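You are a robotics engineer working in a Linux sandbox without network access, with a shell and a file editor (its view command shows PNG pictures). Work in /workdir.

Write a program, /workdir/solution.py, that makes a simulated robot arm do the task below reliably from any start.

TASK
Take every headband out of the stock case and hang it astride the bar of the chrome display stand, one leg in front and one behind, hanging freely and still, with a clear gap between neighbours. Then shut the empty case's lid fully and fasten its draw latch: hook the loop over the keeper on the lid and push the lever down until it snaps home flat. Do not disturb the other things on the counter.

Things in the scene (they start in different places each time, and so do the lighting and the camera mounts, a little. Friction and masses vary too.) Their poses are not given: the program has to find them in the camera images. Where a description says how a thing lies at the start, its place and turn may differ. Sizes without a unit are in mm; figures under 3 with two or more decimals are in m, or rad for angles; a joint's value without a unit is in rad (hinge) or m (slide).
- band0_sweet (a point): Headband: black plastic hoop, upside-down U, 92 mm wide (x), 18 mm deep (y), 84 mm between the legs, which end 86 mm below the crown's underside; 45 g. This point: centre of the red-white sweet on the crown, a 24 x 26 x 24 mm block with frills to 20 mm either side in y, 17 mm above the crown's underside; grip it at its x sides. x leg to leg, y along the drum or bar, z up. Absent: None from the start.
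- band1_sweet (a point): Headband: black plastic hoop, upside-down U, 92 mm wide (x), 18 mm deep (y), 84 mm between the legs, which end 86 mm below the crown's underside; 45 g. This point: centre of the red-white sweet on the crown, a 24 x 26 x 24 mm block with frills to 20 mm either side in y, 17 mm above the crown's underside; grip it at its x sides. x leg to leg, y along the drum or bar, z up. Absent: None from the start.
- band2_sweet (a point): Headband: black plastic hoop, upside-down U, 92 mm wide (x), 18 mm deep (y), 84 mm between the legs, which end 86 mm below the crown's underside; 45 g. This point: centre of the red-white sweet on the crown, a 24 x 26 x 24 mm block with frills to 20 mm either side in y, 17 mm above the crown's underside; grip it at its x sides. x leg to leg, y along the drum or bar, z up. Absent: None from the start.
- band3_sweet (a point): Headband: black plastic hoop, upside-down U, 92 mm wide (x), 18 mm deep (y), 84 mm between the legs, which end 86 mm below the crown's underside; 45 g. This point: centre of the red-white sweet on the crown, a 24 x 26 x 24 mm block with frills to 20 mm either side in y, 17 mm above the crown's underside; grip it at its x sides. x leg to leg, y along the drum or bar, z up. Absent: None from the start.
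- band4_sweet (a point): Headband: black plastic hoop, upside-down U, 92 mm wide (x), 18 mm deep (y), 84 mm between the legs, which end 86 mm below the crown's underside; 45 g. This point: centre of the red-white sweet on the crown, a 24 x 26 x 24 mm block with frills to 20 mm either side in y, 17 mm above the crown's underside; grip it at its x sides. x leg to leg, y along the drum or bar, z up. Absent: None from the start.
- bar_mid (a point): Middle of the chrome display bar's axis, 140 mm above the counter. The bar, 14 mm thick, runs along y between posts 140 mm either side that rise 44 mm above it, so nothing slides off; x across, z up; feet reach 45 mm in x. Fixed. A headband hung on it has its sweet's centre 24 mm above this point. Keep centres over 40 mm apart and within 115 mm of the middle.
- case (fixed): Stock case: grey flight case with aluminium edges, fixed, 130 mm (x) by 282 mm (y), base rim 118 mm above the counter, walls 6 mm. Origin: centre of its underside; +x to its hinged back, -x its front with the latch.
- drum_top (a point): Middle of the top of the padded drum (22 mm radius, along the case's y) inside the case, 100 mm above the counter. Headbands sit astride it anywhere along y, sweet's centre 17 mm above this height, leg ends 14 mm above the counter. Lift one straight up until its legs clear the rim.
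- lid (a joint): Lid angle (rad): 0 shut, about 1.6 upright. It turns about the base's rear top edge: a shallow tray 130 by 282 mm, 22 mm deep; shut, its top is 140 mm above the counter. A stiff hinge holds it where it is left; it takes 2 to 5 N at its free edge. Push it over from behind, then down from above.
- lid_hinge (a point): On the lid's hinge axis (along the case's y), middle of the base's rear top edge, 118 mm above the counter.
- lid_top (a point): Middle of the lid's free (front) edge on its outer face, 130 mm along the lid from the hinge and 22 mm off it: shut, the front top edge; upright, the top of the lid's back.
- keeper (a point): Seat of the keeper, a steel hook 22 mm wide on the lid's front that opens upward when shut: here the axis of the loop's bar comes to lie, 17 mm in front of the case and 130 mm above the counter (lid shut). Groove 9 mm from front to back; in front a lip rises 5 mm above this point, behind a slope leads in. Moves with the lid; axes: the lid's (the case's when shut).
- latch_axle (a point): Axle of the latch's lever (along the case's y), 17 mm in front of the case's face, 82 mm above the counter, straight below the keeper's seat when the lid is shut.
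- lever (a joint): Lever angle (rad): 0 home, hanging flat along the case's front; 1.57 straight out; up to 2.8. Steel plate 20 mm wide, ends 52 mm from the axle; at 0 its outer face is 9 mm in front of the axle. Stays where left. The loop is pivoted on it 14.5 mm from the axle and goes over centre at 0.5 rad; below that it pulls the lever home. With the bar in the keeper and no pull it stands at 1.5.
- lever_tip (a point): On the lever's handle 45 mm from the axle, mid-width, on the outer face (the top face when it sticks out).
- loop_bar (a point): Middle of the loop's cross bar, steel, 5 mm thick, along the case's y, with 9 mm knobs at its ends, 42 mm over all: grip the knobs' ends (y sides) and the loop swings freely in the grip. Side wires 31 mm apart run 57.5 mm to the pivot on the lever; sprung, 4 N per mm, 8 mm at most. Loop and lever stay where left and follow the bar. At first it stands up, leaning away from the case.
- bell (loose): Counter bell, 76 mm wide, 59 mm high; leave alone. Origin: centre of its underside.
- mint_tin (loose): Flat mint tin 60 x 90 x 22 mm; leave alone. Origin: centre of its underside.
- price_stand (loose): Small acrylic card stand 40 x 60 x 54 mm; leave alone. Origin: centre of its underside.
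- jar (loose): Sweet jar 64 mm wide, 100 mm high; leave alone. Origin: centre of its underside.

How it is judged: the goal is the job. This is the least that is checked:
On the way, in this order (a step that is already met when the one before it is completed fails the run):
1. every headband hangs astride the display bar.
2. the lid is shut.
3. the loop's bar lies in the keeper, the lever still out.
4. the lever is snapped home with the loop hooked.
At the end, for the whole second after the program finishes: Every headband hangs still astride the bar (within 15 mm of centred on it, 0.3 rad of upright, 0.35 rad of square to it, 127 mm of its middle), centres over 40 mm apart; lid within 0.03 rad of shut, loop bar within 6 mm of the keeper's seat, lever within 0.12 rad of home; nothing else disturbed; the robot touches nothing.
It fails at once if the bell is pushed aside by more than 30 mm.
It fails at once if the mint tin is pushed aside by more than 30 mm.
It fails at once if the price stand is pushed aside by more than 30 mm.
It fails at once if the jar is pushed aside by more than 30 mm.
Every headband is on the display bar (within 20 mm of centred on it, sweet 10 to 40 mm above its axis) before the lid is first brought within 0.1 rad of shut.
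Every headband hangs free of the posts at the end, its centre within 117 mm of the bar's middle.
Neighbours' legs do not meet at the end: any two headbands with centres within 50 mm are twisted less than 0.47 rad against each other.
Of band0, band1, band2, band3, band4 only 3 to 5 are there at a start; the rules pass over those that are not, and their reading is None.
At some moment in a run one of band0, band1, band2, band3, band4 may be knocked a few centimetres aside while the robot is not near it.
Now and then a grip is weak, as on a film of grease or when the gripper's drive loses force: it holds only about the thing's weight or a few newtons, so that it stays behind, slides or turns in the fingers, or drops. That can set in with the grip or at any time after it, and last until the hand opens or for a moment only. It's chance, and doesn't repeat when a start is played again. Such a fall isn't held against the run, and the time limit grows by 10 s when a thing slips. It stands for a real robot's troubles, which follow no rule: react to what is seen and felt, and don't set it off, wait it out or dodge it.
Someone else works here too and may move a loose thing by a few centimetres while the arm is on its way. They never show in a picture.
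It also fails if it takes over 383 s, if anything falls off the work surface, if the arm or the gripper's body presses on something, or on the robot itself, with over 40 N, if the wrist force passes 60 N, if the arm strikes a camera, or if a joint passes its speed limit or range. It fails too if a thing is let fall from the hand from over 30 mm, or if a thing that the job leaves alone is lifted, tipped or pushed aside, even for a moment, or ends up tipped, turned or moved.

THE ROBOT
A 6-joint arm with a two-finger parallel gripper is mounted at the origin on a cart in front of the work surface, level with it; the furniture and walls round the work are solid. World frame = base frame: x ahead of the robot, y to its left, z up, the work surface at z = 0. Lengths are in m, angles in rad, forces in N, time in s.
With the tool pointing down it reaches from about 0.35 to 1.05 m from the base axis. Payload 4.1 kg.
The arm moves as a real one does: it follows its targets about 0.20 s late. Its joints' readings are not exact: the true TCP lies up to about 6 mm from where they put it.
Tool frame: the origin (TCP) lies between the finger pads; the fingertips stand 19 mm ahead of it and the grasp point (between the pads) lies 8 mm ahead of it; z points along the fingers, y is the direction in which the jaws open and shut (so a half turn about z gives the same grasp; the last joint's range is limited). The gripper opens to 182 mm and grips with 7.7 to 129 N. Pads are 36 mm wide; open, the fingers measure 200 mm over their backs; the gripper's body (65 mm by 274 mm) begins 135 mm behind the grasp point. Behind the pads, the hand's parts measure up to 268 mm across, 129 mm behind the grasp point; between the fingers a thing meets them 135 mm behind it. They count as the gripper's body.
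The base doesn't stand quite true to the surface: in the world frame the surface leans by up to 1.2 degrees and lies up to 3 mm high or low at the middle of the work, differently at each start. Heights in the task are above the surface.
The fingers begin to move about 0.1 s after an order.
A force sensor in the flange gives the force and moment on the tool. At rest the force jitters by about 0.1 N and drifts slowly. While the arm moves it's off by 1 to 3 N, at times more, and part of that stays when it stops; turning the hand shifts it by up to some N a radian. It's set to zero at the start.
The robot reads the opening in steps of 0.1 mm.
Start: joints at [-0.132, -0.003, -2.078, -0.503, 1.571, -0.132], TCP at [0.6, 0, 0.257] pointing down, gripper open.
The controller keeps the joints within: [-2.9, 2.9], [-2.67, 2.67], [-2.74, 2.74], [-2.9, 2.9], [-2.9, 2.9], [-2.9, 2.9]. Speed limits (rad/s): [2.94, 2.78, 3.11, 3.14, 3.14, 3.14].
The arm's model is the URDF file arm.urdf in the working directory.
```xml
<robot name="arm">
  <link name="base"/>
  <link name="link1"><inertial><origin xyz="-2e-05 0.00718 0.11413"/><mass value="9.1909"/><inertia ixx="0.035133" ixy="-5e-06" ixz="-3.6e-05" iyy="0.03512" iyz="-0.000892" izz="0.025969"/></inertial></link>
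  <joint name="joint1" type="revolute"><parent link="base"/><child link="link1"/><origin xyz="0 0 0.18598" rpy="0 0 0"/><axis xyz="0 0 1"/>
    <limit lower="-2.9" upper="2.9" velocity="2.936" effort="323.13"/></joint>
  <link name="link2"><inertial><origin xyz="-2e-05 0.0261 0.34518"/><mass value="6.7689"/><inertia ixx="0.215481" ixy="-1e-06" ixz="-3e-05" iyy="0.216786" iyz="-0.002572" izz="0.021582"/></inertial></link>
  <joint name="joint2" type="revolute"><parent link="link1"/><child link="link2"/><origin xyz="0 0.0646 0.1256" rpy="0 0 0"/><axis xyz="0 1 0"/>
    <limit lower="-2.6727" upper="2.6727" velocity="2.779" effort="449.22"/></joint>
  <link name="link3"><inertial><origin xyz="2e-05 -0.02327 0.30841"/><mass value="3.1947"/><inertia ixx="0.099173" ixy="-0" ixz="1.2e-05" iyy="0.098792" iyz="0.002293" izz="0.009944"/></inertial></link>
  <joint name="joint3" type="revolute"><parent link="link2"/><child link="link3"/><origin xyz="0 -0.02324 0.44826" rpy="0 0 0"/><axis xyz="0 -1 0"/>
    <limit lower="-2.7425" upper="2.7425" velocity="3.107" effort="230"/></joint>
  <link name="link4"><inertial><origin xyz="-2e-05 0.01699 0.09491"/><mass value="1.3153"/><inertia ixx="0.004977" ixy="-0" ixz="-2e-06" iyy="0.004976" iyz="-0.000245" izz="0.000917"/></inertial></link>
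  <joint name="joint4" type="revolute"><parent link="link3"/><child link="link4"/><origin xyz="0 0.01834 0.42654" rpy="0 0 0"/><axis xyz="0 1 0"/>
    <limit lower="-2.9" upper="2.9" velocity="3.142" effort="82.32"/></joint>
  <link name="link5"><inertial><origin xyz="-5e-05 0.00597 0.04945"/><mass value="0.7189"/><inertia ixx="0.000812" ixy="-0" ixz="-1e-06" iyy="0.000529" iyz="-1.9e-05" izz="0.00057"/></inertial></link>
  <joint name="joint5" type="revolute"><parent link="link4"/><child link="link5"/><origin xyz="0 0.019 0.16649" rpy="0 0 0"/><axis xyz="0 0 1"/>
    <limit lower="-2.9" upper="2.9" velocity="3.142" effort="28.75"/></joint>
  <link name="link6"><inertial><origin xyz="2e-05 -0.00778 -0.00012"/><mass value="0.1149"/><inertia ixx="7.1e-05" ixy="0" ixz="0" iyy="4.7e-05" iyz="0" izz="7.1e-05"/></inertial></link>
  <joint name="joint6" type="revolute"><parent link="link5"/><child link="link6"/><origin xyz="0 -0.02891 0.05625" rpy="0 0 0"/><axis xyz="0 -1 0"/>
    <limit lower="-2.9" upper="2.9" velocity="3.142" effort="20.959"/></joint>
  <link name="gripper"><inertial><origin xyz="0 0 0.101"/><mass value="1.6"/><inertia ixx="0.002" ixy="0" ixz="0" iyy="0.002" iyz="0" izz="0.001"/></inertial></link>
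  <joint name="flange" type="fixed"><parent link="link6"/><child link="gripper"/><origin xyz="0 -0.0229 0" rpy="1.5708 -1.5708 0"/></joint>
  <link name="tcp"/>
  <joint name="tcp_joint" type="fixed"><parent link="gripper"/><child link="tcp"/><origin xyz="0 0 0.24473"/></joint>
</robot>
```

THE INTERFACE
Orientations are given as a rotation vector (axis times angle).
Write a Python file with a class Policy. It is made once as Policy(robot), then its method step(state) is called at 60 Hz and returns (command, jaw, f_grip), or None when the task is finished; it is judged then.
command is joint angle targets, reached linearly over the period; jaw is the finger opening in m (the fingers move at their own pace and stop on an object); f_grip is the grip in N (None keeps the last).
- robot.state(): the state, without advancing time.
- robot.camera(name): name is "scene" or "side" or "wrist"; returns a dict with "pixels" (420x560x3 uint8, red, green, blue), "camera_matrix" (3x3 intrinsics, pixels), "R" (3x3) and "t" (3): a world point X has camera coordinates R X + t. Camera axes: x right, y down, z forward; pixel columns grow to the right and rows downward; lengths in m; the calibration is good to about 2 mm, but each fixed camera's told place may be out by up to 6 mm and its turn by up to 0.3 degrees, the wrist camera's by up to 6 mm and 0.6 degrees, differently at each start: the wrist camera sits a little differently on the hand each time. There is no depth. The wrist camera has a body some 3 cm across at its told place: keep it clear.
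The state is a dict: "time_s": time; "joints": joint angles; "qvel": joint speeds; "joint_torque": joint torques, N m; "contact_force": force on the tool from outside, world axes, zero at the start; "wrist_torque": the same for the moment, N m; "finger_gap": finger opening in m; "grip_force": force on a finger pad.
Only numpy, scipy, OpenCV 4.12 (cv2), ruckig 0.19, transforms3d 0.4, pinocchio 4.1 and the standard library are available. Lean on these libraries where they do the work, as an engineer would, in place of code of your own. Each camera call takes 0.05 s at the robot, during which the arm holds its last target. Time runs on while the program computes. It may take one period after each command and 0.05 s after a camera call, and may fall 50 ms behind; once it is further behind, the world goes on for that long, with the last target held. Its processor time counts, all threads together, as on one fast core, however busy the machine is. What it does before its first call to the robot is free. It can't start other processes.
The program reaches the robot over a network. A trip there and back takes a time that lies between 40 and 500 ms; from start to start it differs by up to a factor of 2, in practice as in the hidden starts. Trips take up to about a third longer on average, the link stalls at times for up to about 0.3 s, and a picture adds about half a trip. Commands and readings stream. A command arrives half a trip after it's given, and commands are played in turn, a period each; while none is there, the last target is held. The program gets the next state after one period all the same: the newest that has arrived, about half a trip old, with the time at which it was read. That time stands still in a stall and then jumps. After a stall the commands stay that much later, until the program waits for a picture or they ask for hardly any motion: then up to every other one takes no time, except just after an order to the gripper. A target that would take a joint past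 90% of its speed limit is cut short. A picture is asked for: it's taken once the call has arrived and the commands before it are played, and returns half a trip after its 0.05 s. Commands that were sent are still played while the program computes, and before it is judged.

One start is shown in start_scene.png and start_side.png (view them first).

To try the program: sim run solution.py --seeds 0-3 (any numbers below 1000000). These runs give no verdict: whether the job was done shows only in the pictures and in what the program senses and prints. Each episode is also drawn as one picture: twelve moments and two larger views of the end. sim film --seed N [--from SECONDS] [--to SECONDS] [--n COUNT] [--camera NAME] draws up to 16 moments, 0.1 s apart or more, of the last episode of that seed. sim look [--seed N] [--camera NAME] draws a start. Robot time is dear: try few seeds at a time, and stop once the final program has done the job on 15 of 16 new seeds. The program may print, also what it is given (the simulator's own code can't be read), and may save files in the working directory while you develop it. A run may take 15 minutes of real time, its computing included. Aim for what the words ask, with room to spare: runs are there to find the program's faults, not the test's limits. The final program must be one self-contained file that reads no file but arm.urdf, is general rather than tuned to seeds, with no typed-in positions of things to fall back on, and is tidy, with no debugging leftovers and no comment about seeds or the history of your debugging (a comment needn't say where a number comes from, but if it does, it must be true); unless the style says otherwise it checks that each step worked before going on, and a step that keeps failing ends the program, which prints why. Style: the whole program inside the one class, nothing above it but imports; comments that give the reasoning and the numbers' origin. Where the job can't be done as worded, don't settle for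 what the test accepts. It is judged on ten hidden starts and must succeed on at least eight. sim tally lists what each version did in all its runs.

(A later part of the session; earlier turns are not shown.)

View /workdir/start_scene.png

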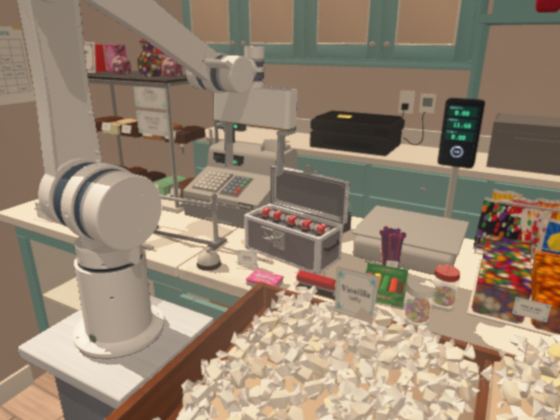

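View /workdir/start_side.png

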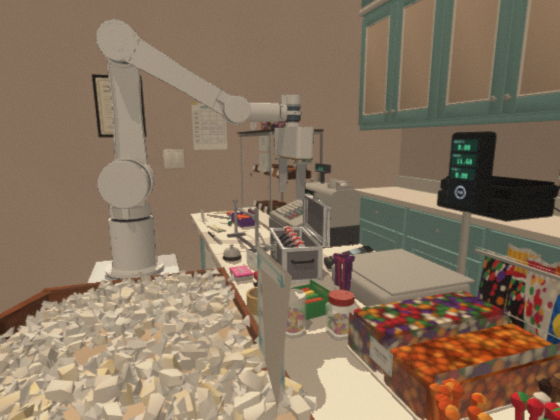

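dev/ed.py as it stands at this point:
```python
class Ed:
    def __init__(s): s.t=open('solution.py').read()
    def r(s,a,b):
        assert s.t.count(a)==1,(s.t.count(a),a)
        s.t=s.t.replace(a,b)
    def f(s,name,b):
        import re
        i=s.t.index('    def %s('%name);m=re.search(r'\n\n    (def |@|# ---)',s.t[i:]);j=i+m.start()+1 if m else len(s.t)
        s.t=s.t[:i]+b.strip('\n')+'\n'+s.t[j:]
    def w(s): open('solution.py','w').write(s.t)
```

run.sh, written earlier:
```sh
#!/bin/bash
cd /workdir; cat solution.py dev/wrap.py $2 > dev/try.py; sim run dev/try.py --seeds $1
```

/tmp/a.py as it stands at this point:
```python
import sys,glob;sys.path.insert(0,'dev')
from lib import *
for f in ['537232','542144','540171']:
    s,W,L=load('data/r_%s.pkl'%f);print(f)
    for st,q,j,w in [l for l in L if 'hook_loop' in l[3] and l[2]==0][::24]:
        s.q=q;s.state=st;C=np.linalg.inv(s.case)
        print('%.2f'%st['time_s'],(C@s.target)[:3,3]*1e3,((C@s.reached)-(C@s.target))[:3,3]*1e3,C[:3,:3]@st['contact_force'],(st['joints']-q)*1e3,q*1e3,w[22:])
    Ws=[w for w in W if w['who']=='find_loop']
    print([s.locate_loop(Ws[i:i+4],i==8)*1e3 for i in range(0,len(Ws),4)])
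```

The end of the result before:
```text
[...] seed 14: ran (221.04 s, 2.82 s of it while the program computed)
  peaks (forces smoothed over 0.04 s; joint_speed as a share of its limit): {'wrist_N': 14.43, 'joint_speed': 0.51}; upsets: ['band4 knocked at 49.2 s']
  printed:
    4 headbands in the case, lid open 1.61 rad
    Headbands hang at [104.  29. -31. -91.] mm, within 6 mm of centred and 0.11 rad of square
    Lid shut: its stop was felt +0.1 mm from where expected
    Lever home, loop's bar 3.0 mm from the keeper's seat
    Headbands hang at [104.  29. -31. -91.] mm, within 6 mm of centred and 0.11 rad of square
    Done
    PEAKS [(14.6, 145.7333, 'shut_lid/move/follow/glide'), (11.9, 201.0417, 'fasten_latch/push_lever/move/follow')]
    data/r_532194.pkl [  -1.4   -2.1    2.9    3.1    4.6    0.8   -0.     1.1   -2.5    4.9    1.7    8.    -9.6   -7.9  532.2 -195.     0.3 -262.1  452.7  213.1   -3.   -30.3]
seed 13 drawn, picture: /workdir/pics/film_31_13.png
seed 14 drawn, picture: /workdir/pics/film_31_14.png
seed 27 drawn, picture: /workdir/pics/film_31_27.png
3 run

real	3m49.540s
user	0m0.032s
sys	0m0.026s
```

```bash
cd /workdir && sed -i "s/\['537232','542144','540171'\]/['536266','554150','532194']/; s/\[::24\]/[200::18]/; s/,q\*1e3,w/,w/" /tmp/a.py && python3 /tmp/a.py
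```

View /workdir/pics/film_31_27.png

```text
536266
176.03 [-105.2   -0.1  152.1] [-6.1 -0.  -1.8] [-2.4 -3.5 -2.1] [ -4.4  -9.6 -15.3  -5.9   0.2  -4.3] /follow/glide
176.37 [-99.4  -0.1 153.3] [-9.6  0.  -2.2] [-2.5 -3.1 -1.3] [ -6.7 -16.7 -23.2  -6.3   0.2  -6.6] /follow/glide
176.63 [-93.4  -0.1 153.9] [-10.5   0.1  -1.5] [-2.3 -3.2 -0.7] [ -7.2 -20.6 -24.6  -3.9   0.3  -7.3] /follow/glide
176.97 [-88.5  -0.1 154. ] [-9.   0.1 -0.5] [-2.5 -3.1 -1.4] [ -6.  -19.4 -20.2  -0.6   0.3  -6.1] /follow/glide
177.22 [-88.2  -0.1 154. ] [-4.4  0.1 -0.1] [-2.8 -3.3 -1.7] [-2.9 -9.9 -9.7  0.2  0.3 -2.9] /settle/wait
177.48 [-88.2  -0.1 154. ] [-0.6  0.1 -0.1] [-2.9 -3.1 -0.6] [-0.4 -1.1 -1.1  0.2  0.3 -0.5] /settle/wait
177.87 [-88.5  -0.1 153.4] [0.2 0.1 0.5] [-2.8 -3.2 -1. ] [ 0.1 -0.9  1.1  2.3  0.3  0.2] /approach/move/follow/glide
178.17 [-90.5  -0.1 149.7] [2.2 0.1 4.3] [-2.9 -3.3 -1.1] [ 1.4 -5.7  9.5 15.4  0.3  1.4] /approach/move/follow/glide
178.43 [-91.4  -0.1 148. ] [3.1 0.1 5.6] [-2.4 -3.8  0.9] [ 1.9 -7.1 13.3 21.4  0.2  2. ] /approach/move/follow/glide
178.71 [-91.4  -0.1 148. ] [ 4.5 -0.3  5.2] [-1.7  3.8 -0.2] [ 2.  -3.1 12.8 12.8  0.3  2. ] /approach/move/follow/glide
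179.06 [-91.4  -0.1 148. ] [1.2 0.2 1. ] [ 1.1 -6.1  1.3] [ 1.9 -0.2  2.   0.2 -1.3  1.9] /approach/settle
179.36 [-91.4  -0.1 148. ] [1.  0.2 0.9] [ 1.  -6.1  1.4] [ 1.9 -0.1  1.6 -0.3 -1.4  1.9] /approach/settle
179.58 [-91.4  -0.1 148. ] [1.1 0.2 0.9] [ 1.  -6.   1.5] [ 1.9 -0.1  1.5 -0.3 -1.4  2. ] /approach/settle
179.93 [-91.4  -0.1 148. ] [1.  0.2 0.9] [ 1.  -5.9  1.4] [ 1.9 -0.1  1.5 -0.3 -1.4  2. ] /approach/settle
180.25 [-91.4  -0.1 148. ] [1.  0.2 0.9] [ 0.9 -6.1  1.3] [ 1.9 -0.1  1.5 -0.3 -1.4  2. ] /approach/move/follow/glide
180.50 [-91.3  -0.1 147.2] [1.  0.2 1.7] [ 0.8 -6.1  1.4] [ 1.8 -2.4  2.2  2.6 -1.4  1.9] /approach/move/follow/glide
180.87 [-91.2  -0.1 145.7] [0.8 0.2 3.2] [ 0.9 -6.1  2. ] [ 1.7 -6.5  3.4  7.9 -1.4  1.7] /approach/move/follow/glide
181.13 [-91.   -0.1 144.2] [0.3 0.3 3. ] [ 1.1 -7.9  2. ] [ 1.5 -7.2  2.7  8.7 -1.5  1.6] /approach/move/follow/glide
181.47 [-90.9  -0.1 142.7] [0.2 0.3 2.8] [ 1.  -6.9  1.6] [ 1.4 -7.1  2.5  8.5 -1.4  1.4] /approach/move/follow/glide
181.77 [-90.8  -0.1 141.3] [0.2 0.2 2.8] [ 1.1 -6.1  2.2] [ 1.2 -7.1  2.4  8.6 -1.4  1.3] /approach/move/follow/glide
182.05 [-90.7  -0.1 141. ] [0.3 0.2 1.8] [ 1.2 -5.1  2.3] [ 1.2 -4.3  1.6  4.9 -1.3  1.3] /approach/move/follow/glide
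182.37 [-90.7  -0.1 141. ] [0.  0.2 0.2] [ 1.1 -5.9  2.7] [ 1.2 -0.4  0.3  0.6 -1.3  0.2] /approach/move/follow/glide
[array([-125.8,    0. ,  125.2]), array([-83.5,   0. , 131.5]), array([-84.8,   0. , 129.5])]
554150
135.70 [-97.4   0.  153.6] [-8.  -0.3 -1.5] [-1.5  0.3 -1.3] [ -6.7 -15.8 -18.1  -2.3  -1.   -6.7] /follow/glide
136.02 [-91.5   0.  154. ] [-7.8 -0.2 -0.7] [-1.1  0.2 -1.1] [ -6.4 -17.2 -16.9   0.3  -1.   -6.4] /follow/glide
136.32 [-88.2   0.  154. ] [-5.1 -0.2 -0.1] [-1.8 -0.7 -1.6] [ -4.2 -12.  -10.6   1.6  -0.7  -4.1] /follow/glide
136.62 [-88.1   0.  154. ] [-1.4 -0.1 -0.2] [-1.  -1.7 -0.2] [-1.  -2.6 -2.1  1.6 -0.7 -0.9] /settle/wait
136.93 [-88.1   0.  154. ] [-0.6 -0.1 -0.3] [-1.6 -2.  -0.4] [-0.1 -0.2 -0.1  1.6 -0.8 -0. ] /settle/wait
137.23 [-88.1   0.  154. ] [-0.4  0.  -0.2] [-1.3 -3.3 -0.5] [-0.1 -0.2  0.1  1.6 -0.4  0. ] /settle
137.51 [-88.1   0.  154. ] [-0.4 -0.  -0.2] [-1.3 -3.3 -0.6] [-0.1 -0.2  0.1  1.6 -0.4  0. ] /settle
137.82 [-88.1   0.  154. ] [-0.4 -0.  -0.2] [-1.4 -3.2 -0.6] [-0.1 -0.2  0.1  1.6 -0.5 -0. ] /settle
138.11 [-88.4   0.  153.4] [0.3 0.  0.6] [-1.6 -3.9 -1.7] [ 0.2 -0.8  1.4  2.1  0.4  0.2] /approach/move/follow/glide
138.38 [-90.5   0.  149.7] [2.4 0.  4.1] [-1.2 -4.1 -0.9] [ 1.8 -4.4 10.  14.6  0.4  1.9] /approach/move/follow/glide
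138.72 [-91.4   0.  148. ] [ 5.9 -0.2  6.4] [-0.9  1.2 -1.4] [ 2.6 -3.2 13.7 10.5  3.   2.6] /approach/move/follow/glide
139.01 [-91.4   0.  148. ] [3.2 0.7 2.7] [ 0.8 -9.   1.5] [ 2.5 -0.6  4.4 -0.6  2.4  2.6] /approach/move/follow/glide
139.32 [-91.4   0.  148. ] [3.2 0.7 2.5] [ 0.9 -9.2  1.4] [ 2.5 -0.2  3.7 -2.   2.4  2.7] /approach/settle
139.59 [-91.4   0.  148. ] [3.2 0.7 2.5] [ 0.7 -8.9  1.6] [ 2.5 -0.2  3.7 -2.1  2.4  2.7] /approach/settle
139.93 [-91.4   0.  148. ] [3.2 0.7 2.5] [ 0.6 -9.1  1.6] [ 2.5 -0.2  3.7 -2.   2.4  2.6] /approach/settle
140.21 [-91.4   0.  148. ] [3.2 0.7 2.5] [ 0.7 -9.1  1.4] [ 2.5 -0.2  3.7 -2.   2.4  2.7] /approach/settle
140.51 [-91.4   0.  148. ] [3.2 0.7 2.5] [ 0.7 -9.   1.6] [ 2.5 -0.2  3.7 -2.1  2.4  2.6] /approach/move/follow/glide
140.83 [-91.3   0.  147.2] [3.1 0.7 3.3] [ 0.8 -8.9  1.5] [ 2.5 -2.5  4.4  1.   2.4  2.6] /approach/move/follow/glide
141.12 [-91.2   0.  145.7] [3.3 0.6 4.7] [ 0.5 -7.3  1.8] [ 2.4 -5.7  5.8  4.9  2.5  2.5] /approach/move/follow/glide
141.43 [-91.    0.  144.2] [2.9 0.7 4.3] [ 0.  -8.7  1.7] [ 2.2 -5.7  5.3  5.3  2.4  2.4] /approach/move/follow/glide
141.68 [-90.9   0.  142.7] [2.9 0.7 4.6] [-0.1 -8.6  1.9] [ 2.1 -6.5  5.6  6.5  2.4  2.2] /approach/move/follow/glide
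142.03 [-90.8   0.  141.3] [2.8 0.7 4.5] [ 0.1 -8.4  1.8] [ 2.  -6.5  5.5  6.6  2.4  2.1] /approach/move/follow/glide
142.32 [-88.1   0.6 147.1] [ 0.2 -0.  -2.2] [-14.1  -5.4  17.9] [ 0.1  6.2 -2.1 -8.5 -0.1  0.2] /approach/settle/wait
142.63 [-88.1   0.6 147.1] [-0.5  0.1 -4.2] [-4.1 -8.9  1. ] [  0.1   9.8  -3.9 -11.5  -0.4   0.2] /approach/settle
142.93 [-88.1   0.6 147.1] [-0.5  0.1 -3.4] [-3.4 -7.9 -1.2] [  0.1   7.7  -3.9 -10.6  -0.4   0.2] /approach/settle
143.22 [-88.1   0.6 147.1] [-0.5  0.2 -3.3] [-2.4 -8.1 -1.6] [  0.2   7.4  -3.9 -10.4  -0.3   0.2] /approach/settle
143.53 [-88.1   0.6 147.1] [-0.5  0.2 -3.3] [-2.3 -8.3 -1.5] [  0.1   7.4  -3.9 -10.4  -0.3   0.2] /approach/settle
[array([-121.2,    0. ,  128.5]), array([-81.2,   0. , 134.2]), array([-84.5,   0. , 129.8])]
532194
163.87 [-94.8  -0.1 153.8] [-10.7   0.   -1.8] [-1.7 -1.1 -3.5] [ -6.4 -23.  -24.7  -1.8   0.1  -6.4] /follow/glide
164.18 [-89.2  -0.1 154. ] [-10.1   0.   -0.7] [-1.6 -1.5 -2.9] [ -5.9 -24.1 -22.4   1.6   0.1  -5.9] /follow/glide
164.48 [-88.2  -0.1 154. ] [-5.3  0.  -0.2] [-3.  -1.6 -2.8] [ -3.  -13.1 -11.2   2.2   0.1  -3. ] /settle/wait
164.77 [-88.2  -0.1 154. ] [-1.2  0.  -0.4] [-1.8 -1.4 -1.4] [-0.4 -1.8 -1.4  2.2 -0.3 -0.5] /settle/wait
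165.07 [-88.2  -0.1 154. ] [-0.7  0.  -0.4] [-2.1 -1.9 -1.2] [-0.1 -0.3 -0.1  2.2 -0.4 -0. ] /settle
165.38 [-88.2  -0.1 154. ] [-0.6  0.  -0.4] [-1.8 -2.4 -1.4] [-0.  -0.3 -0.   2.2 -0.4 -0. ] /settle
165.68 [-88.2  -0.1 154. ] [-0.2 -0.  -0.1] [-2.  -1.  -2.1] [ 0.  -0.3  0.   0.9 -0.3 -0. ] /approach/move/follow/glide
165.99 [-89.5  -0.1 151.4] [1.3 0.  2.4] [-2.  -1.3 -1.9] [ 0.9 -3.2  5.9  9.6 -0.3  0.8] /approach/move/follow/glide
166.28 [-91.3  -0.1 148.1] [ 3.9 -0.1  5.8] [-1.9  2.1 -3.1] [ 2.  -6.4 13.4 17.9 -0.1  1.8] /approach/move/follow/glide
166.53 [-91.4  -0.1 148. ] [ 5.6 -0.5  6. ] [-1.9  4.7 -1.2] [ 2.1 -3.5 12.8  9.4  0.1  1.9] /approach/move/follow/glide
166.88 [-91.4  -0.1 148. ] [2.  0.1 1.8] [ 0.6 -5.2  1.3] [ 2.  -0.3  2.9 -0.7 -1.1  1.9] /approach/move/follow/glide
167.18 [-91.4  -0.1 148. ] [1.4 0.2 1.2] [ 0.8 -6.2  1.1] [ 2.  -0.2  1.8 -1.1 -1.2  1.9] /approach/settle
167.46 [-91.4  -0.1 148. ] [1.4 0.2 1.2] [ 0.7 -6.4  1.3] [ 2.  -0.2  1.8 -1.1 -1.2  1.9] /approach/settle
167.78 [-91.4  -0.1 148. ] [1.4 0.2 1.2] [ 0.7 -6.3  0.9] [ 2.  -0.2  1.8 -1.1 -1.2  1.9] /approach/settle
168.06 [-91.4  -0.1 148. ] [1.4 0.2 1.2] [ 0.7 -6.3  1.1] [ 2.  -0.2  1.8 -1.1 -1.2  1.9] /approach/settle
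168.38 [-91.4  -0.1 147.8] [1.4 0.2 1.4] [ 0.9 -6.1  1.2] [ 2.  -0.9  2.  -0.2 -1.2  1.9] /approach/move/follow/glide
168.67 [-91.2  -0.1 146.3] [1.2 0.2 2.9] [ 0.7 -6.2  1.1] [ 1.9 -5.2  3.3  5.5 -1.2  1.8] /approach/move/follow/glide
168.93 [-91.1  -0.1 144.9] [1.5 0.1 3.9] [ 0.3 -4.5  1.2] [ 1.8 -7.6  4.6  8.6 -1.   1.7] /approach/move/follow/glide
169.25 [-91.   -0.1 143.4] [0.6 0.3 3.3] [ 0.9 -7.2  1.1] [ 1.7 -8.2  3.2  9.5 -1.2  1.7] /approach/move/follow/glide
169.52 [-90.8  -0.1 141.9] [0.5 0.3 3.9] [ 1.  -6.6  1.6] [  1.7 -10.    3.7  11.7  -1.2   1.6] /approach/move/follow/glide
169.84 [-90.7  -0.1 141. ] [0.6 0.2 3.2] [ 1.1 -6.2  1.7] [ 1.6 -7.8  3.1  8.9 -1.1  1.5] /approach/move/follow/glide
170.16 [-90.7  -0.1 141. ] [0.8 0.2 1.7] [ 1.1 -5.3  1.7] [ 1.6 -3.   1.8  2.6 -1.1  1.5] /approach/move/follow/glide
170.47 [-90.7  -0.1 141. ] [0.9 0.2 0.8] [ 1.  -4.9  2.1] [ 1.6 -0.2  1.  -0.7 -1.   1.5] /approach/settle/wait
170.78 [-90.7  -0.1 141. ] [0.8 0.2 0.7] [ 1.2 -5.1  2.2] [ 1.6 -0.1  0.9 -0.9 -1.1  1.5] /approach/settle
171.06 [-90.7  -0.1 141. ] [0.8 0.2 0.7] [ 1.1 -5.1  2.3] [ 1.6 -0.1  0.9 -0.9 -1.1  1.5] /approach/settle
171.37 [-90.7  -0.1 141. ] [0.8 0.2 0.7] [ 1.  -5.1  2.2] [ 1.6 -0.1  0.9 -0.9 -1.1  1.5] /approach/settle
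171.67 [-90.7  -0.1 141. ] [0.8 0.2 0.7] [ 1.1 -5.   2.2] [ 1.6 -0.1  0.9 -0.9 -1.1  1.5] /approach/settle
[array([-118. ,    0. ,  131.2]), array([-82.2,   0. , 131. ]), array([-85. ,   0. , 129.5])]
```

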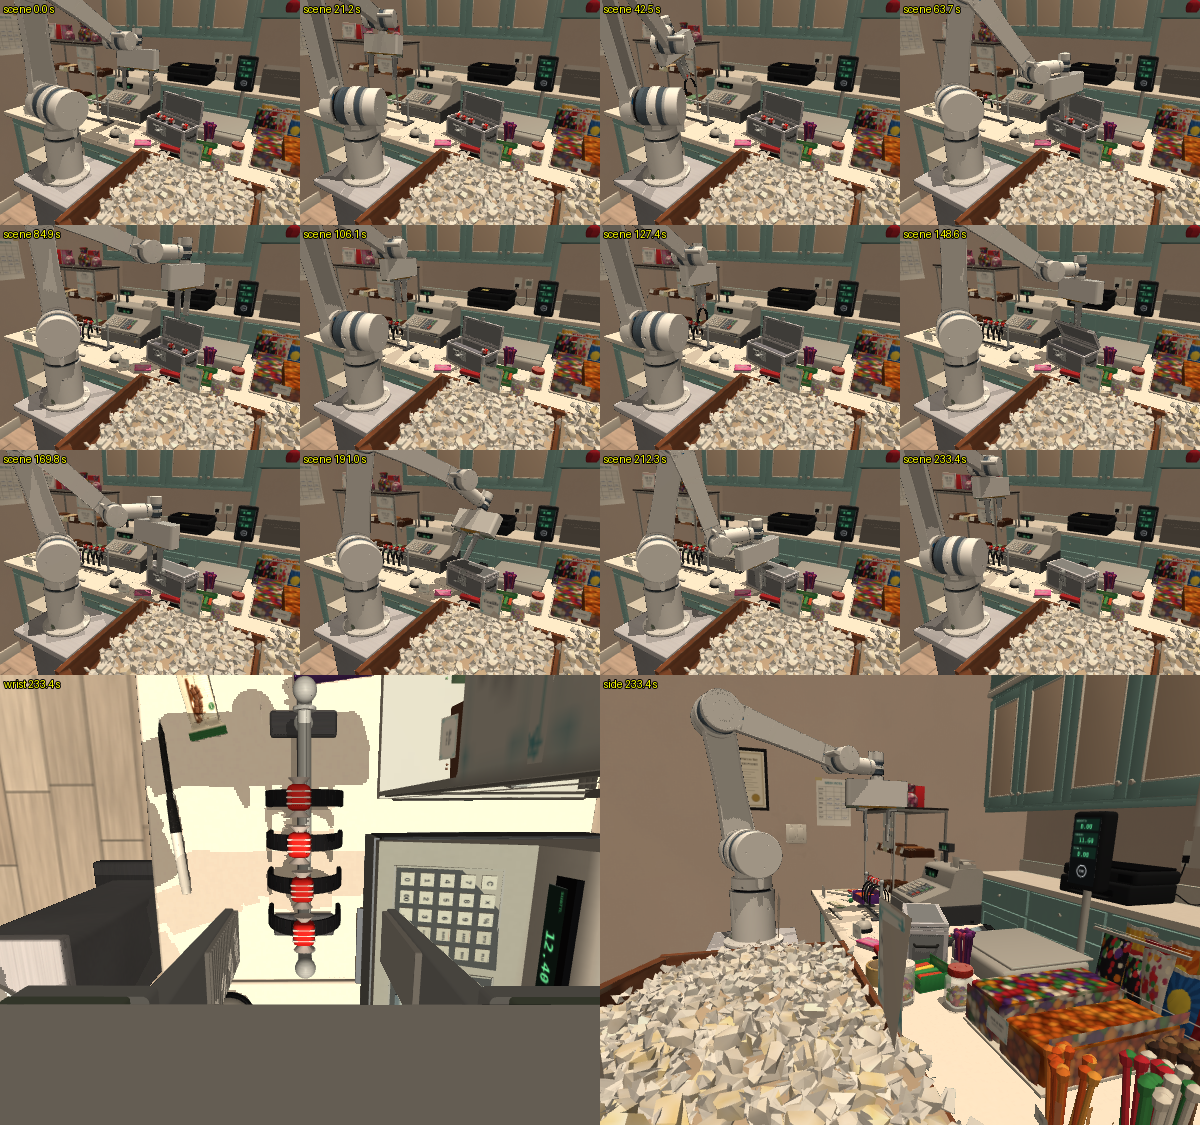

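```bash
cd /workdir && cat > /tmp/e.py <<'EOF'
import sys; sys.path.insert(0,'dev')
from ed import Ed
e=Ed()
e.r("""                    yield from self.approach(holder(.015, .049), .005, 15)
""","""                    short = (self.target - self.reached)[:3, 3]  # friction keeps most of this on the way down
                    yield from self.approach(self.pose(*.7 * short) @ holder(.015, .049), .005, 15)
""")
e.w()
EOF
python3 /tmp/e.py
cat > dev/five.py <<'EOF'

_W=Policy
class Policy(_W):
    def run(s):
        yield from s.survey()
        s.count=5;print(s.slots())
        for _ in range(2):
            f=yield from s.next_in_case()
            print((yield from s.transfer(*f)))
        sl=s.slots()[:2];s.count=2;s.slots=lambda:sl
        yield from s.tidy_bar()
    def plan_release(s,held,slot):
        r=super().plan_release(held,slot);print('rel',slot,r[1],s.local(s.stand,(r[0]@held)[:3,3]));return r
EOF
dev/run.sh 27 dev/five.py
```

```text
seed 27: ran (87.03 s, 1.7 s of it while the program computed)
  peaks (forces smoothed over 0.04 s; joint_speed as a share of its limit): {'wrist_N': 6.27, 'joint_speed': 0.5}
  printed:
    4 headbands in the case, lid open 1.62 rad
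    [ 0.088  0.04  -0.008 -0.056 -0.104]
    rel 0.088 0.36 [-0.0044  0.088   0.1658]
    rel 0.088 0.36 [-0.0044  0.088   0.1658]
    True
    The grip is weak; gripping afresh
    rel 0.039999999999999994 0.36 [-0.0044  0.04    0.1658]
    rel 0.039999999999999994 0.36 [-0.0044  0.04    0.1658]
    True
    Headbands hang at [88. 40.] mm, within 6 mm of centred and 0.00 rad of square
    PEAKS []
    data/r_536266.pkl [  -1.5    1.6    0.6    3.1   -7.7    0.3    0.     1.6   -2.8    4.1    1.3    8.9  -17.     8.7  536.4 -266.4    0.6 -317.5  523.4  322.6    8.6   -2.8]
seed 27 drawn, picture: /workdir/pics/film_32_27.png
1 run
```

```bash
cd /workdir && grep -n "short" solution.py; md5sum solution.py; sim tally | tail -4; sim run solution.py --seeds 100-103
```

```text
212:                # The target has run ahead of the arm: take it back to 2 mm short of the touch.
1102:                    short = (self.target - self.reached)[:3, 3]  # friction keeps most of this on the way down
1103:                    yield from self.approach(self.pose(*.7 * short) @ holder(.015, .049), .005, 15)
b10487a1aa4f21801a6c9c2ef927783d  solution.py
version 13, dev/try.py: 3 runs, on seeds 22,24-25; peak wrist force 32 N, highest fall 1 mm, largest shift of a thing to be left alone 0 mm
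version 14, dev/try.py: 3 runs, on seeds 13-14,27; peak wrist force 24 N, highest fall 1 mm, largest shift of a thing to be left alone 0 mm
version 15, dev/try.py: 1 runs, on seeds 27; peak wrist force 6 N, highest fall 0 mm, largest shift of a thing to be left alone 0 mm
The program as it stands hasn't run.
seed 100: ran (239.03 s, 3.38 s of it while the program computed)
  peaks (forces smoothed over 0.04 s; joint_speed as a share of its limit): {'wrist_N': 17.89, 'joint_speed': 0.53}; upsets: ['band4 knocked at 8.1 s']
  printed:
    5 headbands in the case, lid open 1.55 rad
    The grip is weak; gripping afresh
    Headbands hang at [ 101.   51.    0.  -50. -100.] mm, within 2 mm of centred and 0.04 rad of square
    Lid shut: its stop was felt +0.2 mm from where expected
    Lever home, loop's bar 2.5 mm from the keeper's seat
    Headbands hang at [ 100.   51.    0.  -50. -100.] mm, within 3 mm of centred and 0.03 rad of square
    Done
seed 101: ran (216.23 s, 3.35 s of it while the program computed)
  peaks (forces smoothed over 0.04 s; joint_speed as a share of its limit): {'wrist_N': 15.25, 'joint_speed': 0.5}; upsets: ['band0 knocked at 30.5 s']
  printed:
    4 headbands in the case, lid open 1.56 rad
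    Headbands hang at [ 90.  30. -30. -91.] mm, within 2 mm of centred and 0.01 rad of square
    Lid shut: its stop was felt +0.4 mm from where expected
    Lever home, loop's bar 2.8 mm from the keeper's seat
    Headbands hang at [ 90.  30. -30. -90.] mm, within 2 mm of centred and 0.02 rad of square
    Done
seed 102: ran (209.07 s, 2.9 s of it while the program computed)
  peaks (forces smoothed over 0.04 s; joint_speed as a share of its limit): {'wrist_N': 11.72, 'joint_speed': 0.49}; upsets: ['band2 knocked at 10.8 s']
  printed:
    4 headbands in the case, lid open 1.63 rad
    Headbands hang at [ 90.  30. -30. -90.] mm, within 1 mm of centred and 0.06 rad of square
    Lid shut: its stop was felt +0.7 mm from where expected
    Lever home, loop's bar 2.5 mm from the keeper's seat
    Headbands hang at [ 90.  30. -30. -90.] mm, within 1 mm of centred and 0.02 rad of square
    Done
seed 103: ran (241.54 s, 3.9 s of it while the program computed)
  peaks (forces smoothed over 0.04 s; joint_speed as a share of its limit): {'wrist_N': 14.15, 'joint_speed': 0.52}; upsets: ['band3 knocked at 23.4 s']
  printed:
    5 headbands in the case, lid open 1.58 rad
    Headbands hang at [  87.   39.   -8.  -56. -104.] mm, within 3 mm of centred and 0.06 rad of square
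    Lid shut: its stop was felt +0.3 mm from where expected
    Lever home, loop's bar 2.5 mm from the keeper's seat
    Headbands hang at [  87.   39.   -8.  -56. -104.] mm, within 3 mm of centred and 0.05 rad of square
    Done
seed 100 drawn, picture: /workdir/pics/film_36_100.png
seed 101 drawn, picture: /workdir/pics/film_36_101.png
seed 102 drawn, picture: /workdir/pics/film_36_102.png
seed 103 drawn, picture: /workdir/pics/film_36_103.png
4 run
```

```bash
cd /workdir && sim run solution.py --seeds 104-107; cat > dev/ends.py <<'EOF'
import sys,glob,cv2,numpy as np,os
ims=[cv2.imread(max(glob.glob('pics/film_*_%s.png'%s),key=os.path.getmtime))[675:] for s in sys.argv[1:]]
ims=[np.hstack([i[:360,130:470],i[60:420,800:1140]]) for i in ims]
cv2.imwrite('data/m.png',np.vstack([np.hstack(ims[i:i+2]) for i in range(0,len(ims),2)]))
EOF
python3 dev/ends.py 100 101 102 103 104 105 106 107
```

View /workdir/data/m.png

```text
seed 104: ran (214.31 s, 2.58 s of it while the program computed)
  peaks (forces smoothed over 0.04 s; joint_speed as a share of its limit): {'wrist_N': 10.28, 'joint_speed': 0.52}; upsets: ['band0 knocked at 29.1 s']
  printed:
    4 headbands in the case, lid open 1.61 rad
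    The grip is weak; gripping afresh
    Headbands hang at [ 91.  30. -30. -90.] mm, within 1 mm of centred and 0.02 rad of square
    Lid shut: its stop was felt +0.5 mm from where expected
    Lever home, loop's bar 2.9 mm from the keeper's seat
    Headbands hang at [ 90.  30. -30. -90.] mm, within 1 mm of centred and 0.02 rad of square
    Done
seed 105: ran (221.23 s, 3.28 s of it while the program computed)
  peaks (forces smoothed over 0.04 s; joint_speed as a share of its limit): {'wrist_N': 15.74, 'joint_speed': 0.53}; upsets: ['band1 knocked at 29.2 s']
  printed:
    4 headbands in the case, lid open 1.60 rad
    Headbands hang at [  78.   19.  -42. -102.] mm, within 2 mm of centred and 0.01 rad of square
    Lid shut: its stop was felt +0.5 mm from where expected
    Lever home, loop's bar 2.5 mm from the keeper's seat
    Headbands hang at [  78.   19.  -42. -102.] mm, within 2 mm of centred and 0.02 rad of square
    Done
seed 106: ran (214.13 s, 2.92 s of it while the program computed)
  peaks (forces smoothed over 0.04 s; joint_speed as a share of its limit): {'wrist_N': 12.48, 'joint_speed': 0.52}; upsets: ['band1 knocked at 45.1 s']
  printed:
    4 headbands in the case, lid open 1.64 rad
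    Headbands hang at [  71.   12.  -46. -106.] mm, within 3 mm of centred and 0.11 rad of square
    Lid shut: its stop was felt +0.0 mm from where expected
    Lever home, loop's bar 2.8 mm from the keeper's seat
    Headbands hang at [  71.   12.  -46. -106.] mm, within 3 mm of centred and 0.11 rad of square
    Done
seed 107: ran (239.74 s, 3.64 s of it while the program computed)
  peaks (forces smoothed over 0.04 s; joint_speed as a share of its limit): {'wrist_N': 12.17, 'joint_speed': 0.52}; upsets: ['band1 knocked at 51.3 s']
  printed:
    5 headbands in the case, lid open 1.58 rad
    The grip is weak; gripping afresh
    Headbands hang at [  88.   40.   -8.  -55. -103.] mm, within 2 mm of centred and 0.02 rad of square
    Lid shut: its stop was felt +0.6 mm from where expected
    Lever home, loop's bar 3.3 mm from the keeper's seat
    Headbands hang at [  88.   40.   -8.  -55. -103.] mm, within 2 mm of centred and 0.02 rad of square
    Done
seed 104 drawn, picture: /workdir/pics/film_40_104.png
seed 105 drawn, picture: /workdir/pics/film_40_105.png
seed 106 drawn, picture: /workdir/pics/film_40_106.png
seed 107 drawn, picture: /workdir/pics/film_40_107.png
4 run
```

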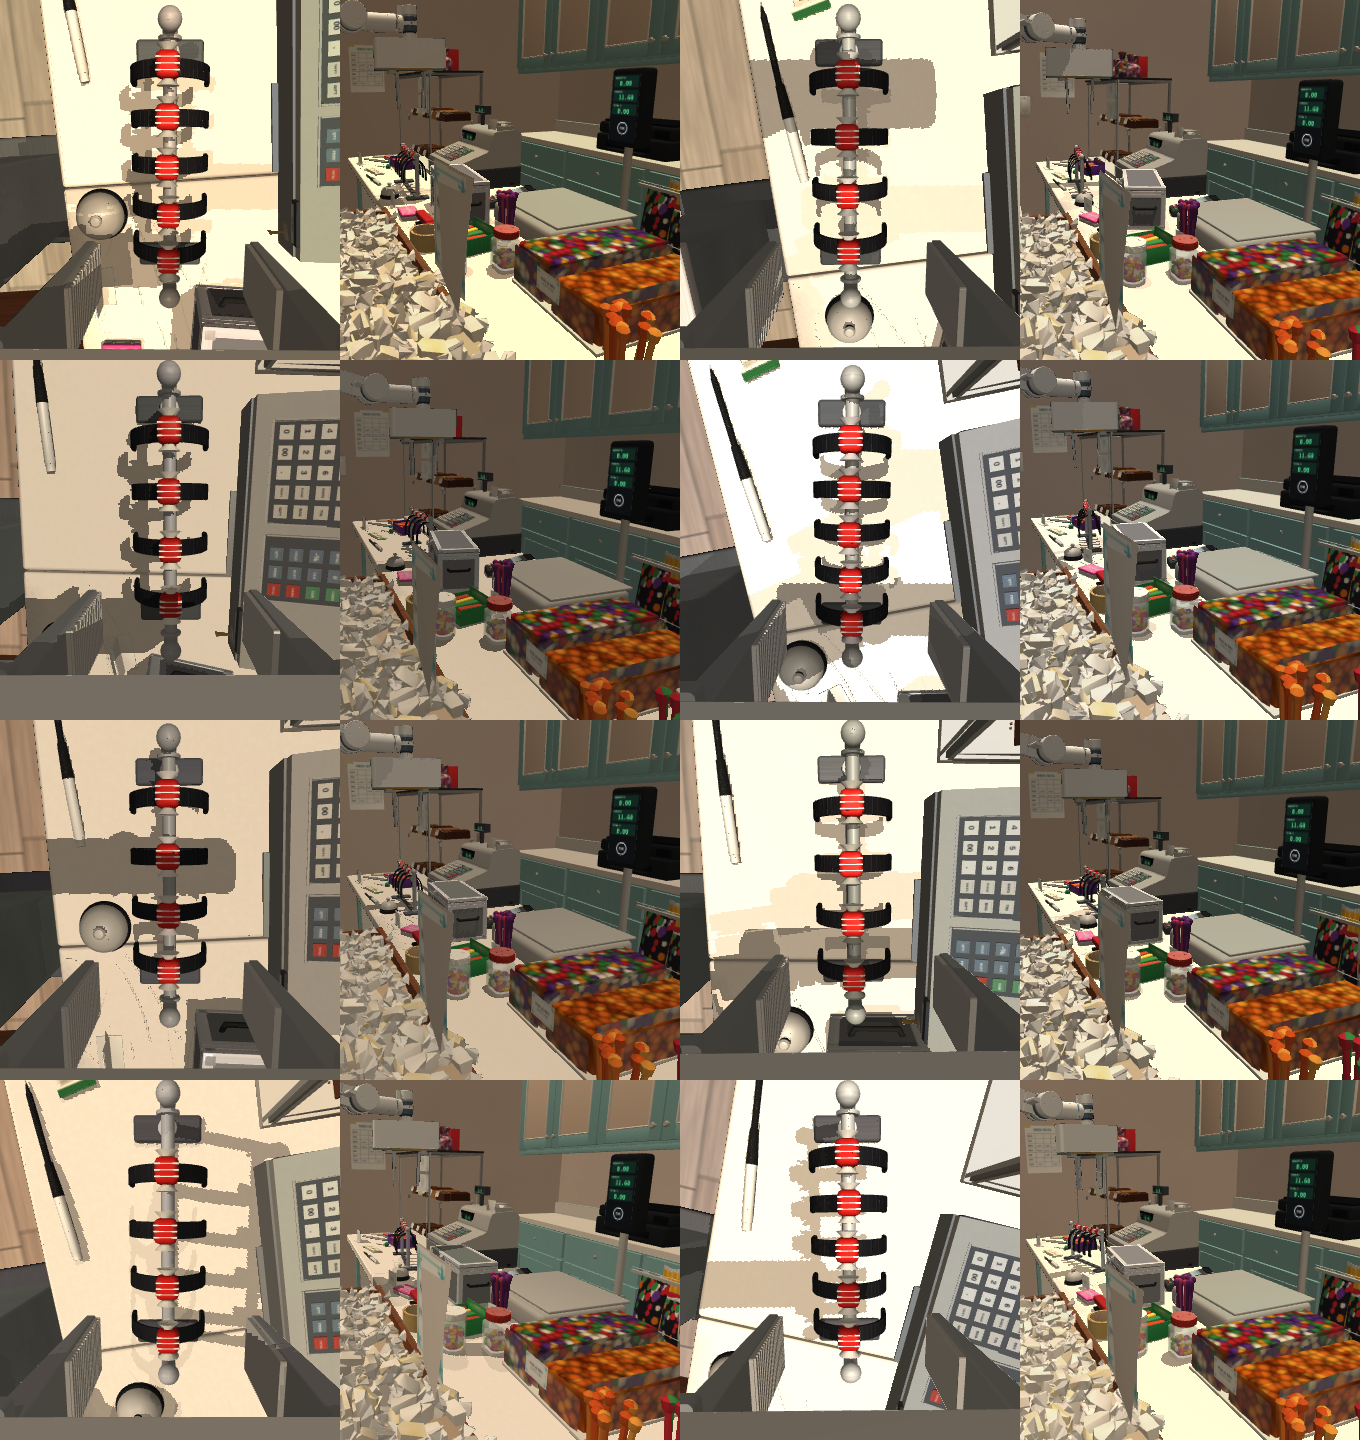

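```bash
cd /workdir && md5sum solution.py; sim tally | tail -2; sim run solution.py --seeds 108-111
```

```text
b10487a1aa4f21801a6c9c2ef927783d  solution.py
version 15, dev/try.py: 1 runs, on seeds 27; peak wrist force 6 N, highest fall 0 mm, largest shift of a thing to be left alone 0 mm
version 16, solution.py as it stands: 8 runs, on seeds 100-107; peak wrist force 18 N, highest fall 1 mm, largest shift of a thing to be left alone 0 mm
seed 108: ran (245.83 s, 3.7 s of it while the program computed)
  peaks (forces smoothed over 0.04 s; joint_speed as a share of its limit): {'wrist_N': 12.31, 'joint_speed': 0.57}; upsets: ['band2 knocked at 60.0 s']
  printed:
    5 headbands in the case, lid open 1.55 rad
    Headbands hang at [ 101.   51.    0.  -50. -100.] mm, within 2 mm of centred and 0.03 rad of square
    Lid shut: its stop was felt +0.3 mm from where expected
    Lever home, loop's bar 2.0 mm from the keeper's seat
    Headbands hang at [ 101.   51.    0.  -50. -100.] mm, within 2 mm of centred and 0.03 rad of square
    Done
seed 109: ran (193.63 s, 3.24 s of it while the program computed)
  peaks (forces smoothed over 0.04 s; joint_speed as a share of its limit): {'wrist_N': 15.44, 'joint_speed': 0.52}
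  printed:
    3 headbands in the case, lid open 1.59 rad
    Headbands hang at [ 60.  -1. -60.] mm, within 2 mm of centred and 0.01 rad of square
    Lid shut: its stop was felt +0.2 mm from where expected
    Lever home, loop's bar 2.3 mm from the keeper's seat
    Headbands hang at [ 60.  -1. -60.] mm, within 2 mm of centred and 0.01 rad of square
    Done
seed 110: ran (240.06 s, 3.6 s of it while the program computed)
  peaks (forces smoothed over 0.04 s; joint_speed as a share of its limit): {'wrist_N': 18.11, 'joint_speed': 0.49}; upsets: ['band2 knocked at 48.9 s']
  printed:
    5 headbands in the case, lid open 1.53 rad
    Headbands hang at [ 101.   50.    0.  -49. -100.] mm, within 2 mm of centred and 0.04 rad of square
    Lid shut: its stop was felt +0.3 mm from where expected
    Lever home, loop's bar 2.6 mm from the keeper's seat
    Headbands hang at [101.  50.   0. -49. -99.] mm, within 2 mm of centred and 0.03 rad of square
    Done
seed 111: ran (251.86 s, 3.15 s of it while the program computed)
  peaks (forces smoothed over 0.04 s; joint_speed as a share of its limit): {'wrist_N': 11.34, 'joint_speed': 0.51}; upsets: ['band0 knocked at 12.9 s']
  printed:
    5 headbands in the case, lid open 1.61 rad
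    The grip is weak; gripping afresh
    Headbands hang at [  88.   39.   -9.  -57. -105.] mm, within 6 mm of centred and 0.02 rad of square
    Lid shut: its stop was felt +0.6 mm from where expected
    Lever home, loop's bar 2.8 mm from the keeper's seat
    Headbands hang at [  89.   39.   -9.  -57. -104.] mm, within 5 mm of centred and 0.02 rad of square
    Done
seed 108 drawn, picture: /workdir/pics/film_44_108.png
seed 109 drawn, picture: /workdir/pics/film_44_109.png
seed 110 drawn, picture: /workdir/pics/film_44_110.png
seed 111 drawn, picture: /workdir/pics/film_44_111.png
4 run
```

```bash
cd /workdir && sim run solution.py --seeds 112-115; sim tally | tail -1; python3 dev/ends.py 108 109 110 111 112 113 114 115
```

View /workdir/data/m.png

```text
seed 112: ran (196.26 s, 3.21 s of it while the program computed)
  peaks (forces smoothed over 0.04 s; joint_speed as a share of its limit): {'wrist_N': 16.4, 'joint_speed': 0.51}; upsets: ['band1 knocked at 53.8 s']
  printed:
    3 headbands in the case, lid open 1.59 rad
    Headbands hang at [ 60.  -0. -60.] mm, within 2 mm of centred and 0.01 rad of square
    Lid shut: its stop was felt +0.2 mm from where expected
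    Lever home, loop's bar 2.5 mm from the keeper's seat
    Headbands hang at [ 60.  -0. -60.] mm, within 2 mm of centred and 0.01 rad of square
    Done
seed 113: ran (244.99 s, 3.21 s of it while the program computed)
  peaks (forces smoothed over 0.04 s; joint_speed as a share of its limit): {'wrist_N': 12.16, 'joint_speed': 0.51}
  printed:
    5 headbands in the case, lid open 1.61 rad
    The grip is weak; gripping afresh
    Headbands hang at [ 101.   50.   -0.  -50. -100.] mm, within 2 mm of centred and 0.03 rad of square
    Lid shut: its stop was felt +0.4 mm from where expected
    Lever home, loop's bar 2.5 mm from the keeper's seat
    Headbands hang at [101.  50.   0. -50. -99.] mm, within 2 mm of centred and 0.02 rad of square
    Done
seed 114: ran (232.72 s, 3.56 s of it while the program computed)
  peaks (forces smoothed over 0.04 s; joint_speed as a share of its limit): {'wrist_N': 12.72, 'joint_speed': 0.5}; upsets: ['band1 knocked at 8.9 s']
  printed:
    5 headbands in the case, lid open 1.56 rad
    Headbands hang at [100.  50.  -0. -51. -99.] mm, within 2 mm of centred and 0.02 rad of square
    Lid shut: its stop was felt +0.7 mm from where expected
    Lever home, loop's bar 2.5 mm from the keeper's seat
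    Headbands hang at [ 100.   50.   -0.  -52. -100.] mm, within 2 mm of centred and 0.02 rad of square
    Done
seed 115: ran (238.68 s, 3.36 s of it while the program computed)
  peaks (forces smoothed over 0.04 s; joint_speed as a share of its limit): {'wrist_N': 12.59, 'joint_speed': 0.53}; upsets: ['band0 knocked at 34.2 s']
  printed:
    5 headbands in the case, lid open 1.58 rad
    The grip is weak; gripping afresh
    Headbands hang at [ 101.   51.   -0.  -50. -100.] mm, within 3 mm of centred and 0.03 rad of square
    Lid shut: its stop was felt +0.6 mm from where expected
    Lever home, loop's bar 2.6 mm from the keeper's seat
    Headbands hang at [101.  50.  -0. -50. -99.] mm, within 3 mm of centred and 0.03 rad of square
    Done
seed 112 drawn, picture: /workdir/pics/film_48_112.png
seed 113 drawn, picture: /workdir/pics/film_48_113.png
seed 114 drawn, picture: /workdir/pics/film_48_114.png
seed 115 drawn, picture: /workdir/pics/film_48_115.png
4 run
version 16, solution.py as it stands: 16 runs, on seeds 100-115; peak wrist force 18 N, highest fall 1 mm, largest shift of a thing to be left alone 0 mm
```

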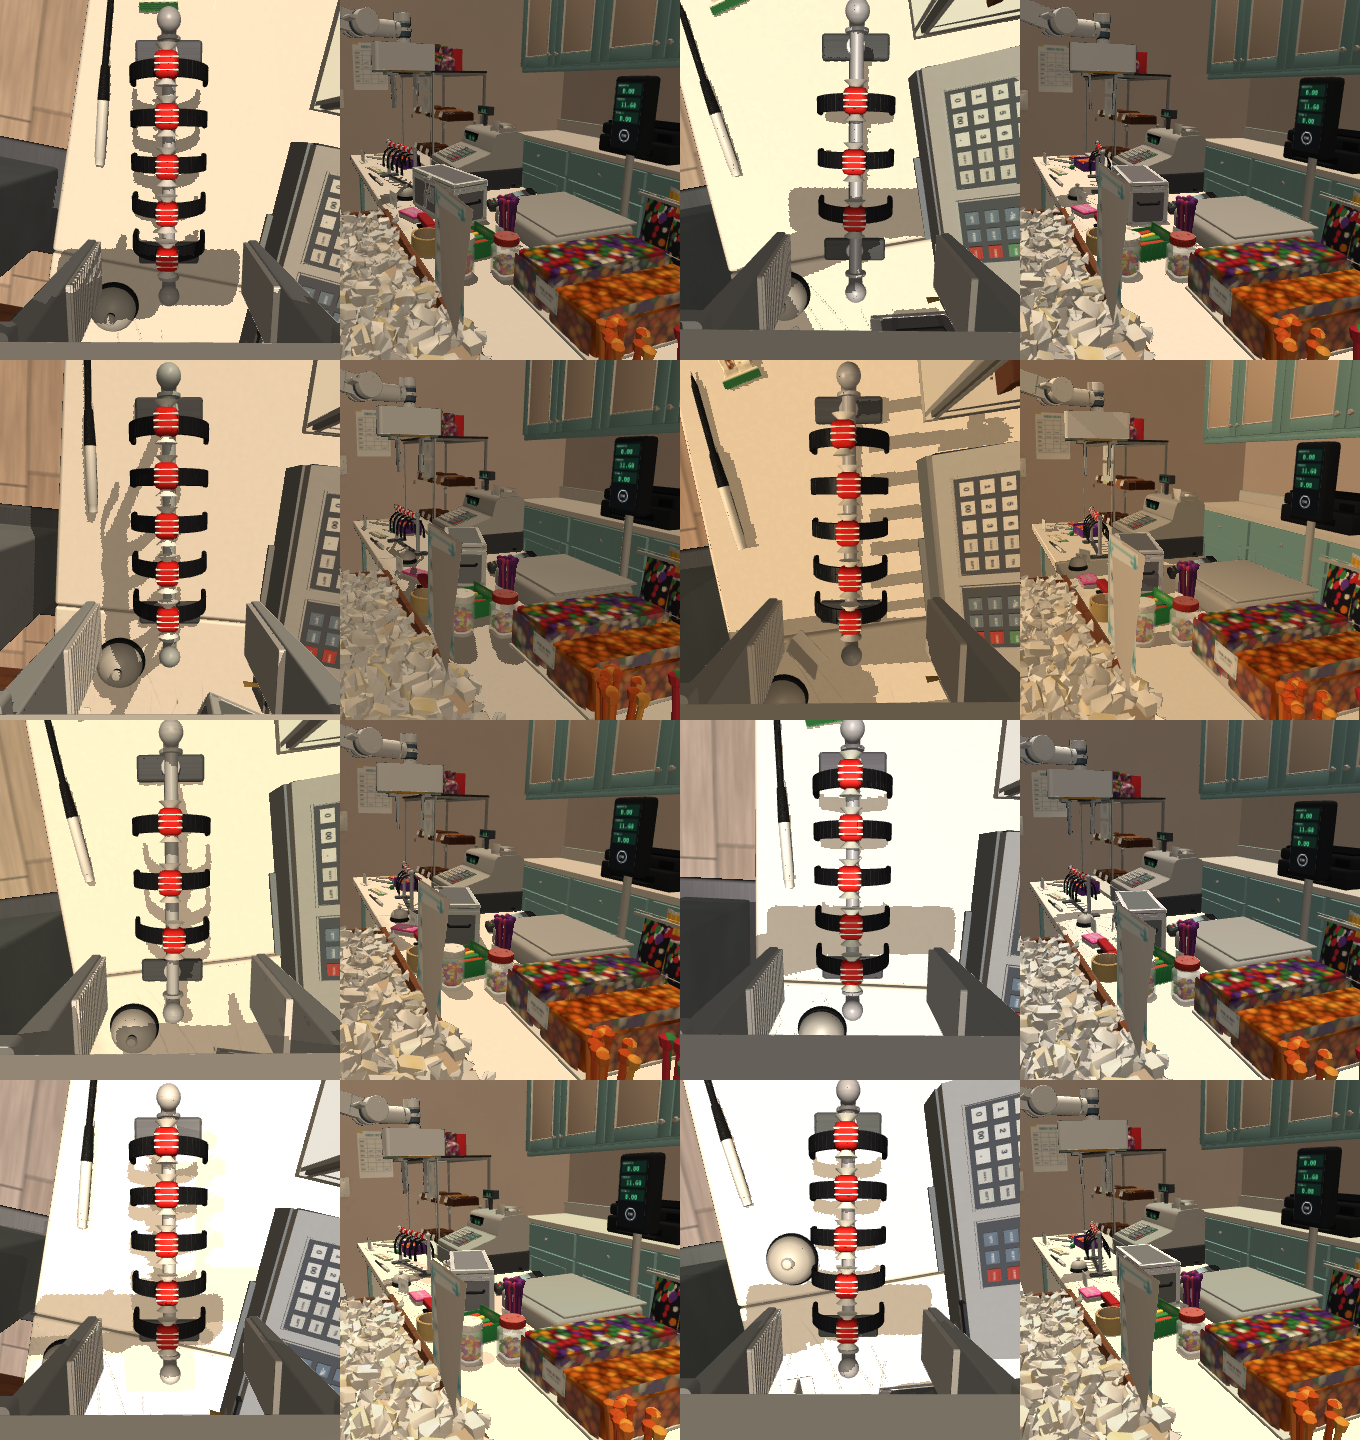

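```bash
cd /workdir && grep -nEi "seed|debug|todo|pickle|open\(" solution.py; grep -nE "^[^ ]" solution.py; md5sum solution.py; sim film --seed 109 --from 108 --to 186 --n 12 --camera wrist; cp "$(ls -t pics/*.png | head -1)" data/m.png
```

View /workdir/data/m.png

```text
1:from itertools import product
3:import cv2
4:import numpy as np
5:import pinocchio as pin
6:import ruckig
7:from scipy.optimize import least_squares
8:from scipy.spatial.transform import Rotation
11:class Policy:
b10487a1aa4f21801a6c9c2ef927783d  solution.py
picture: /workdir/pics/part_1_109.png
```

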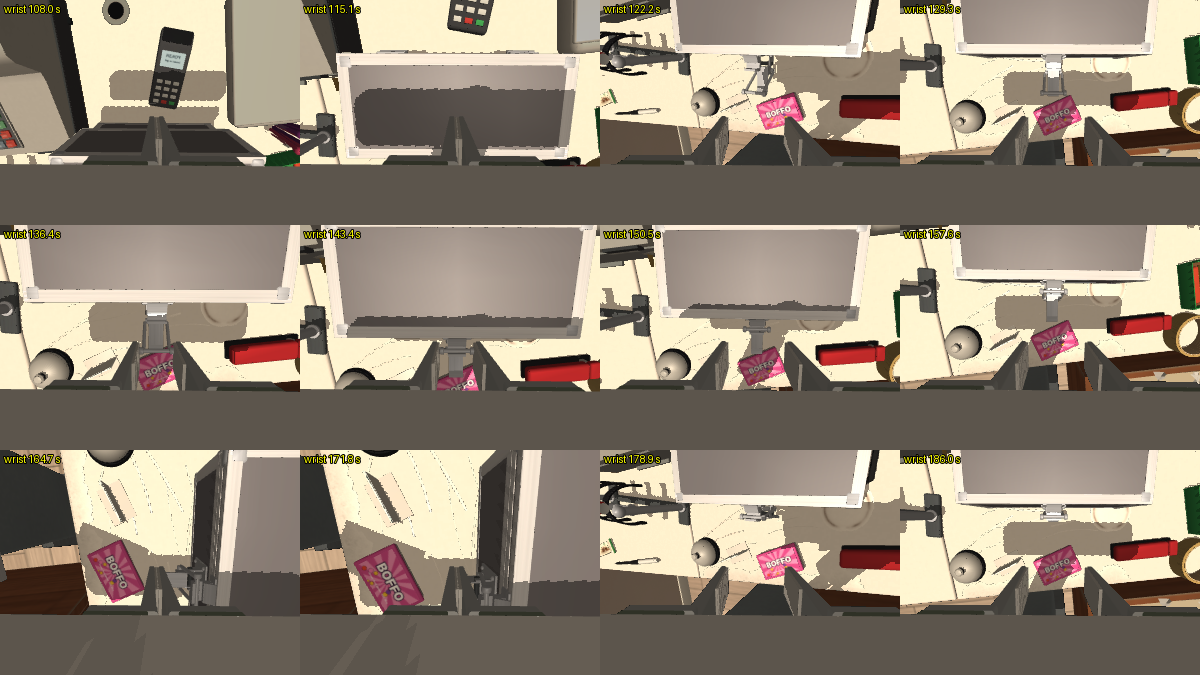

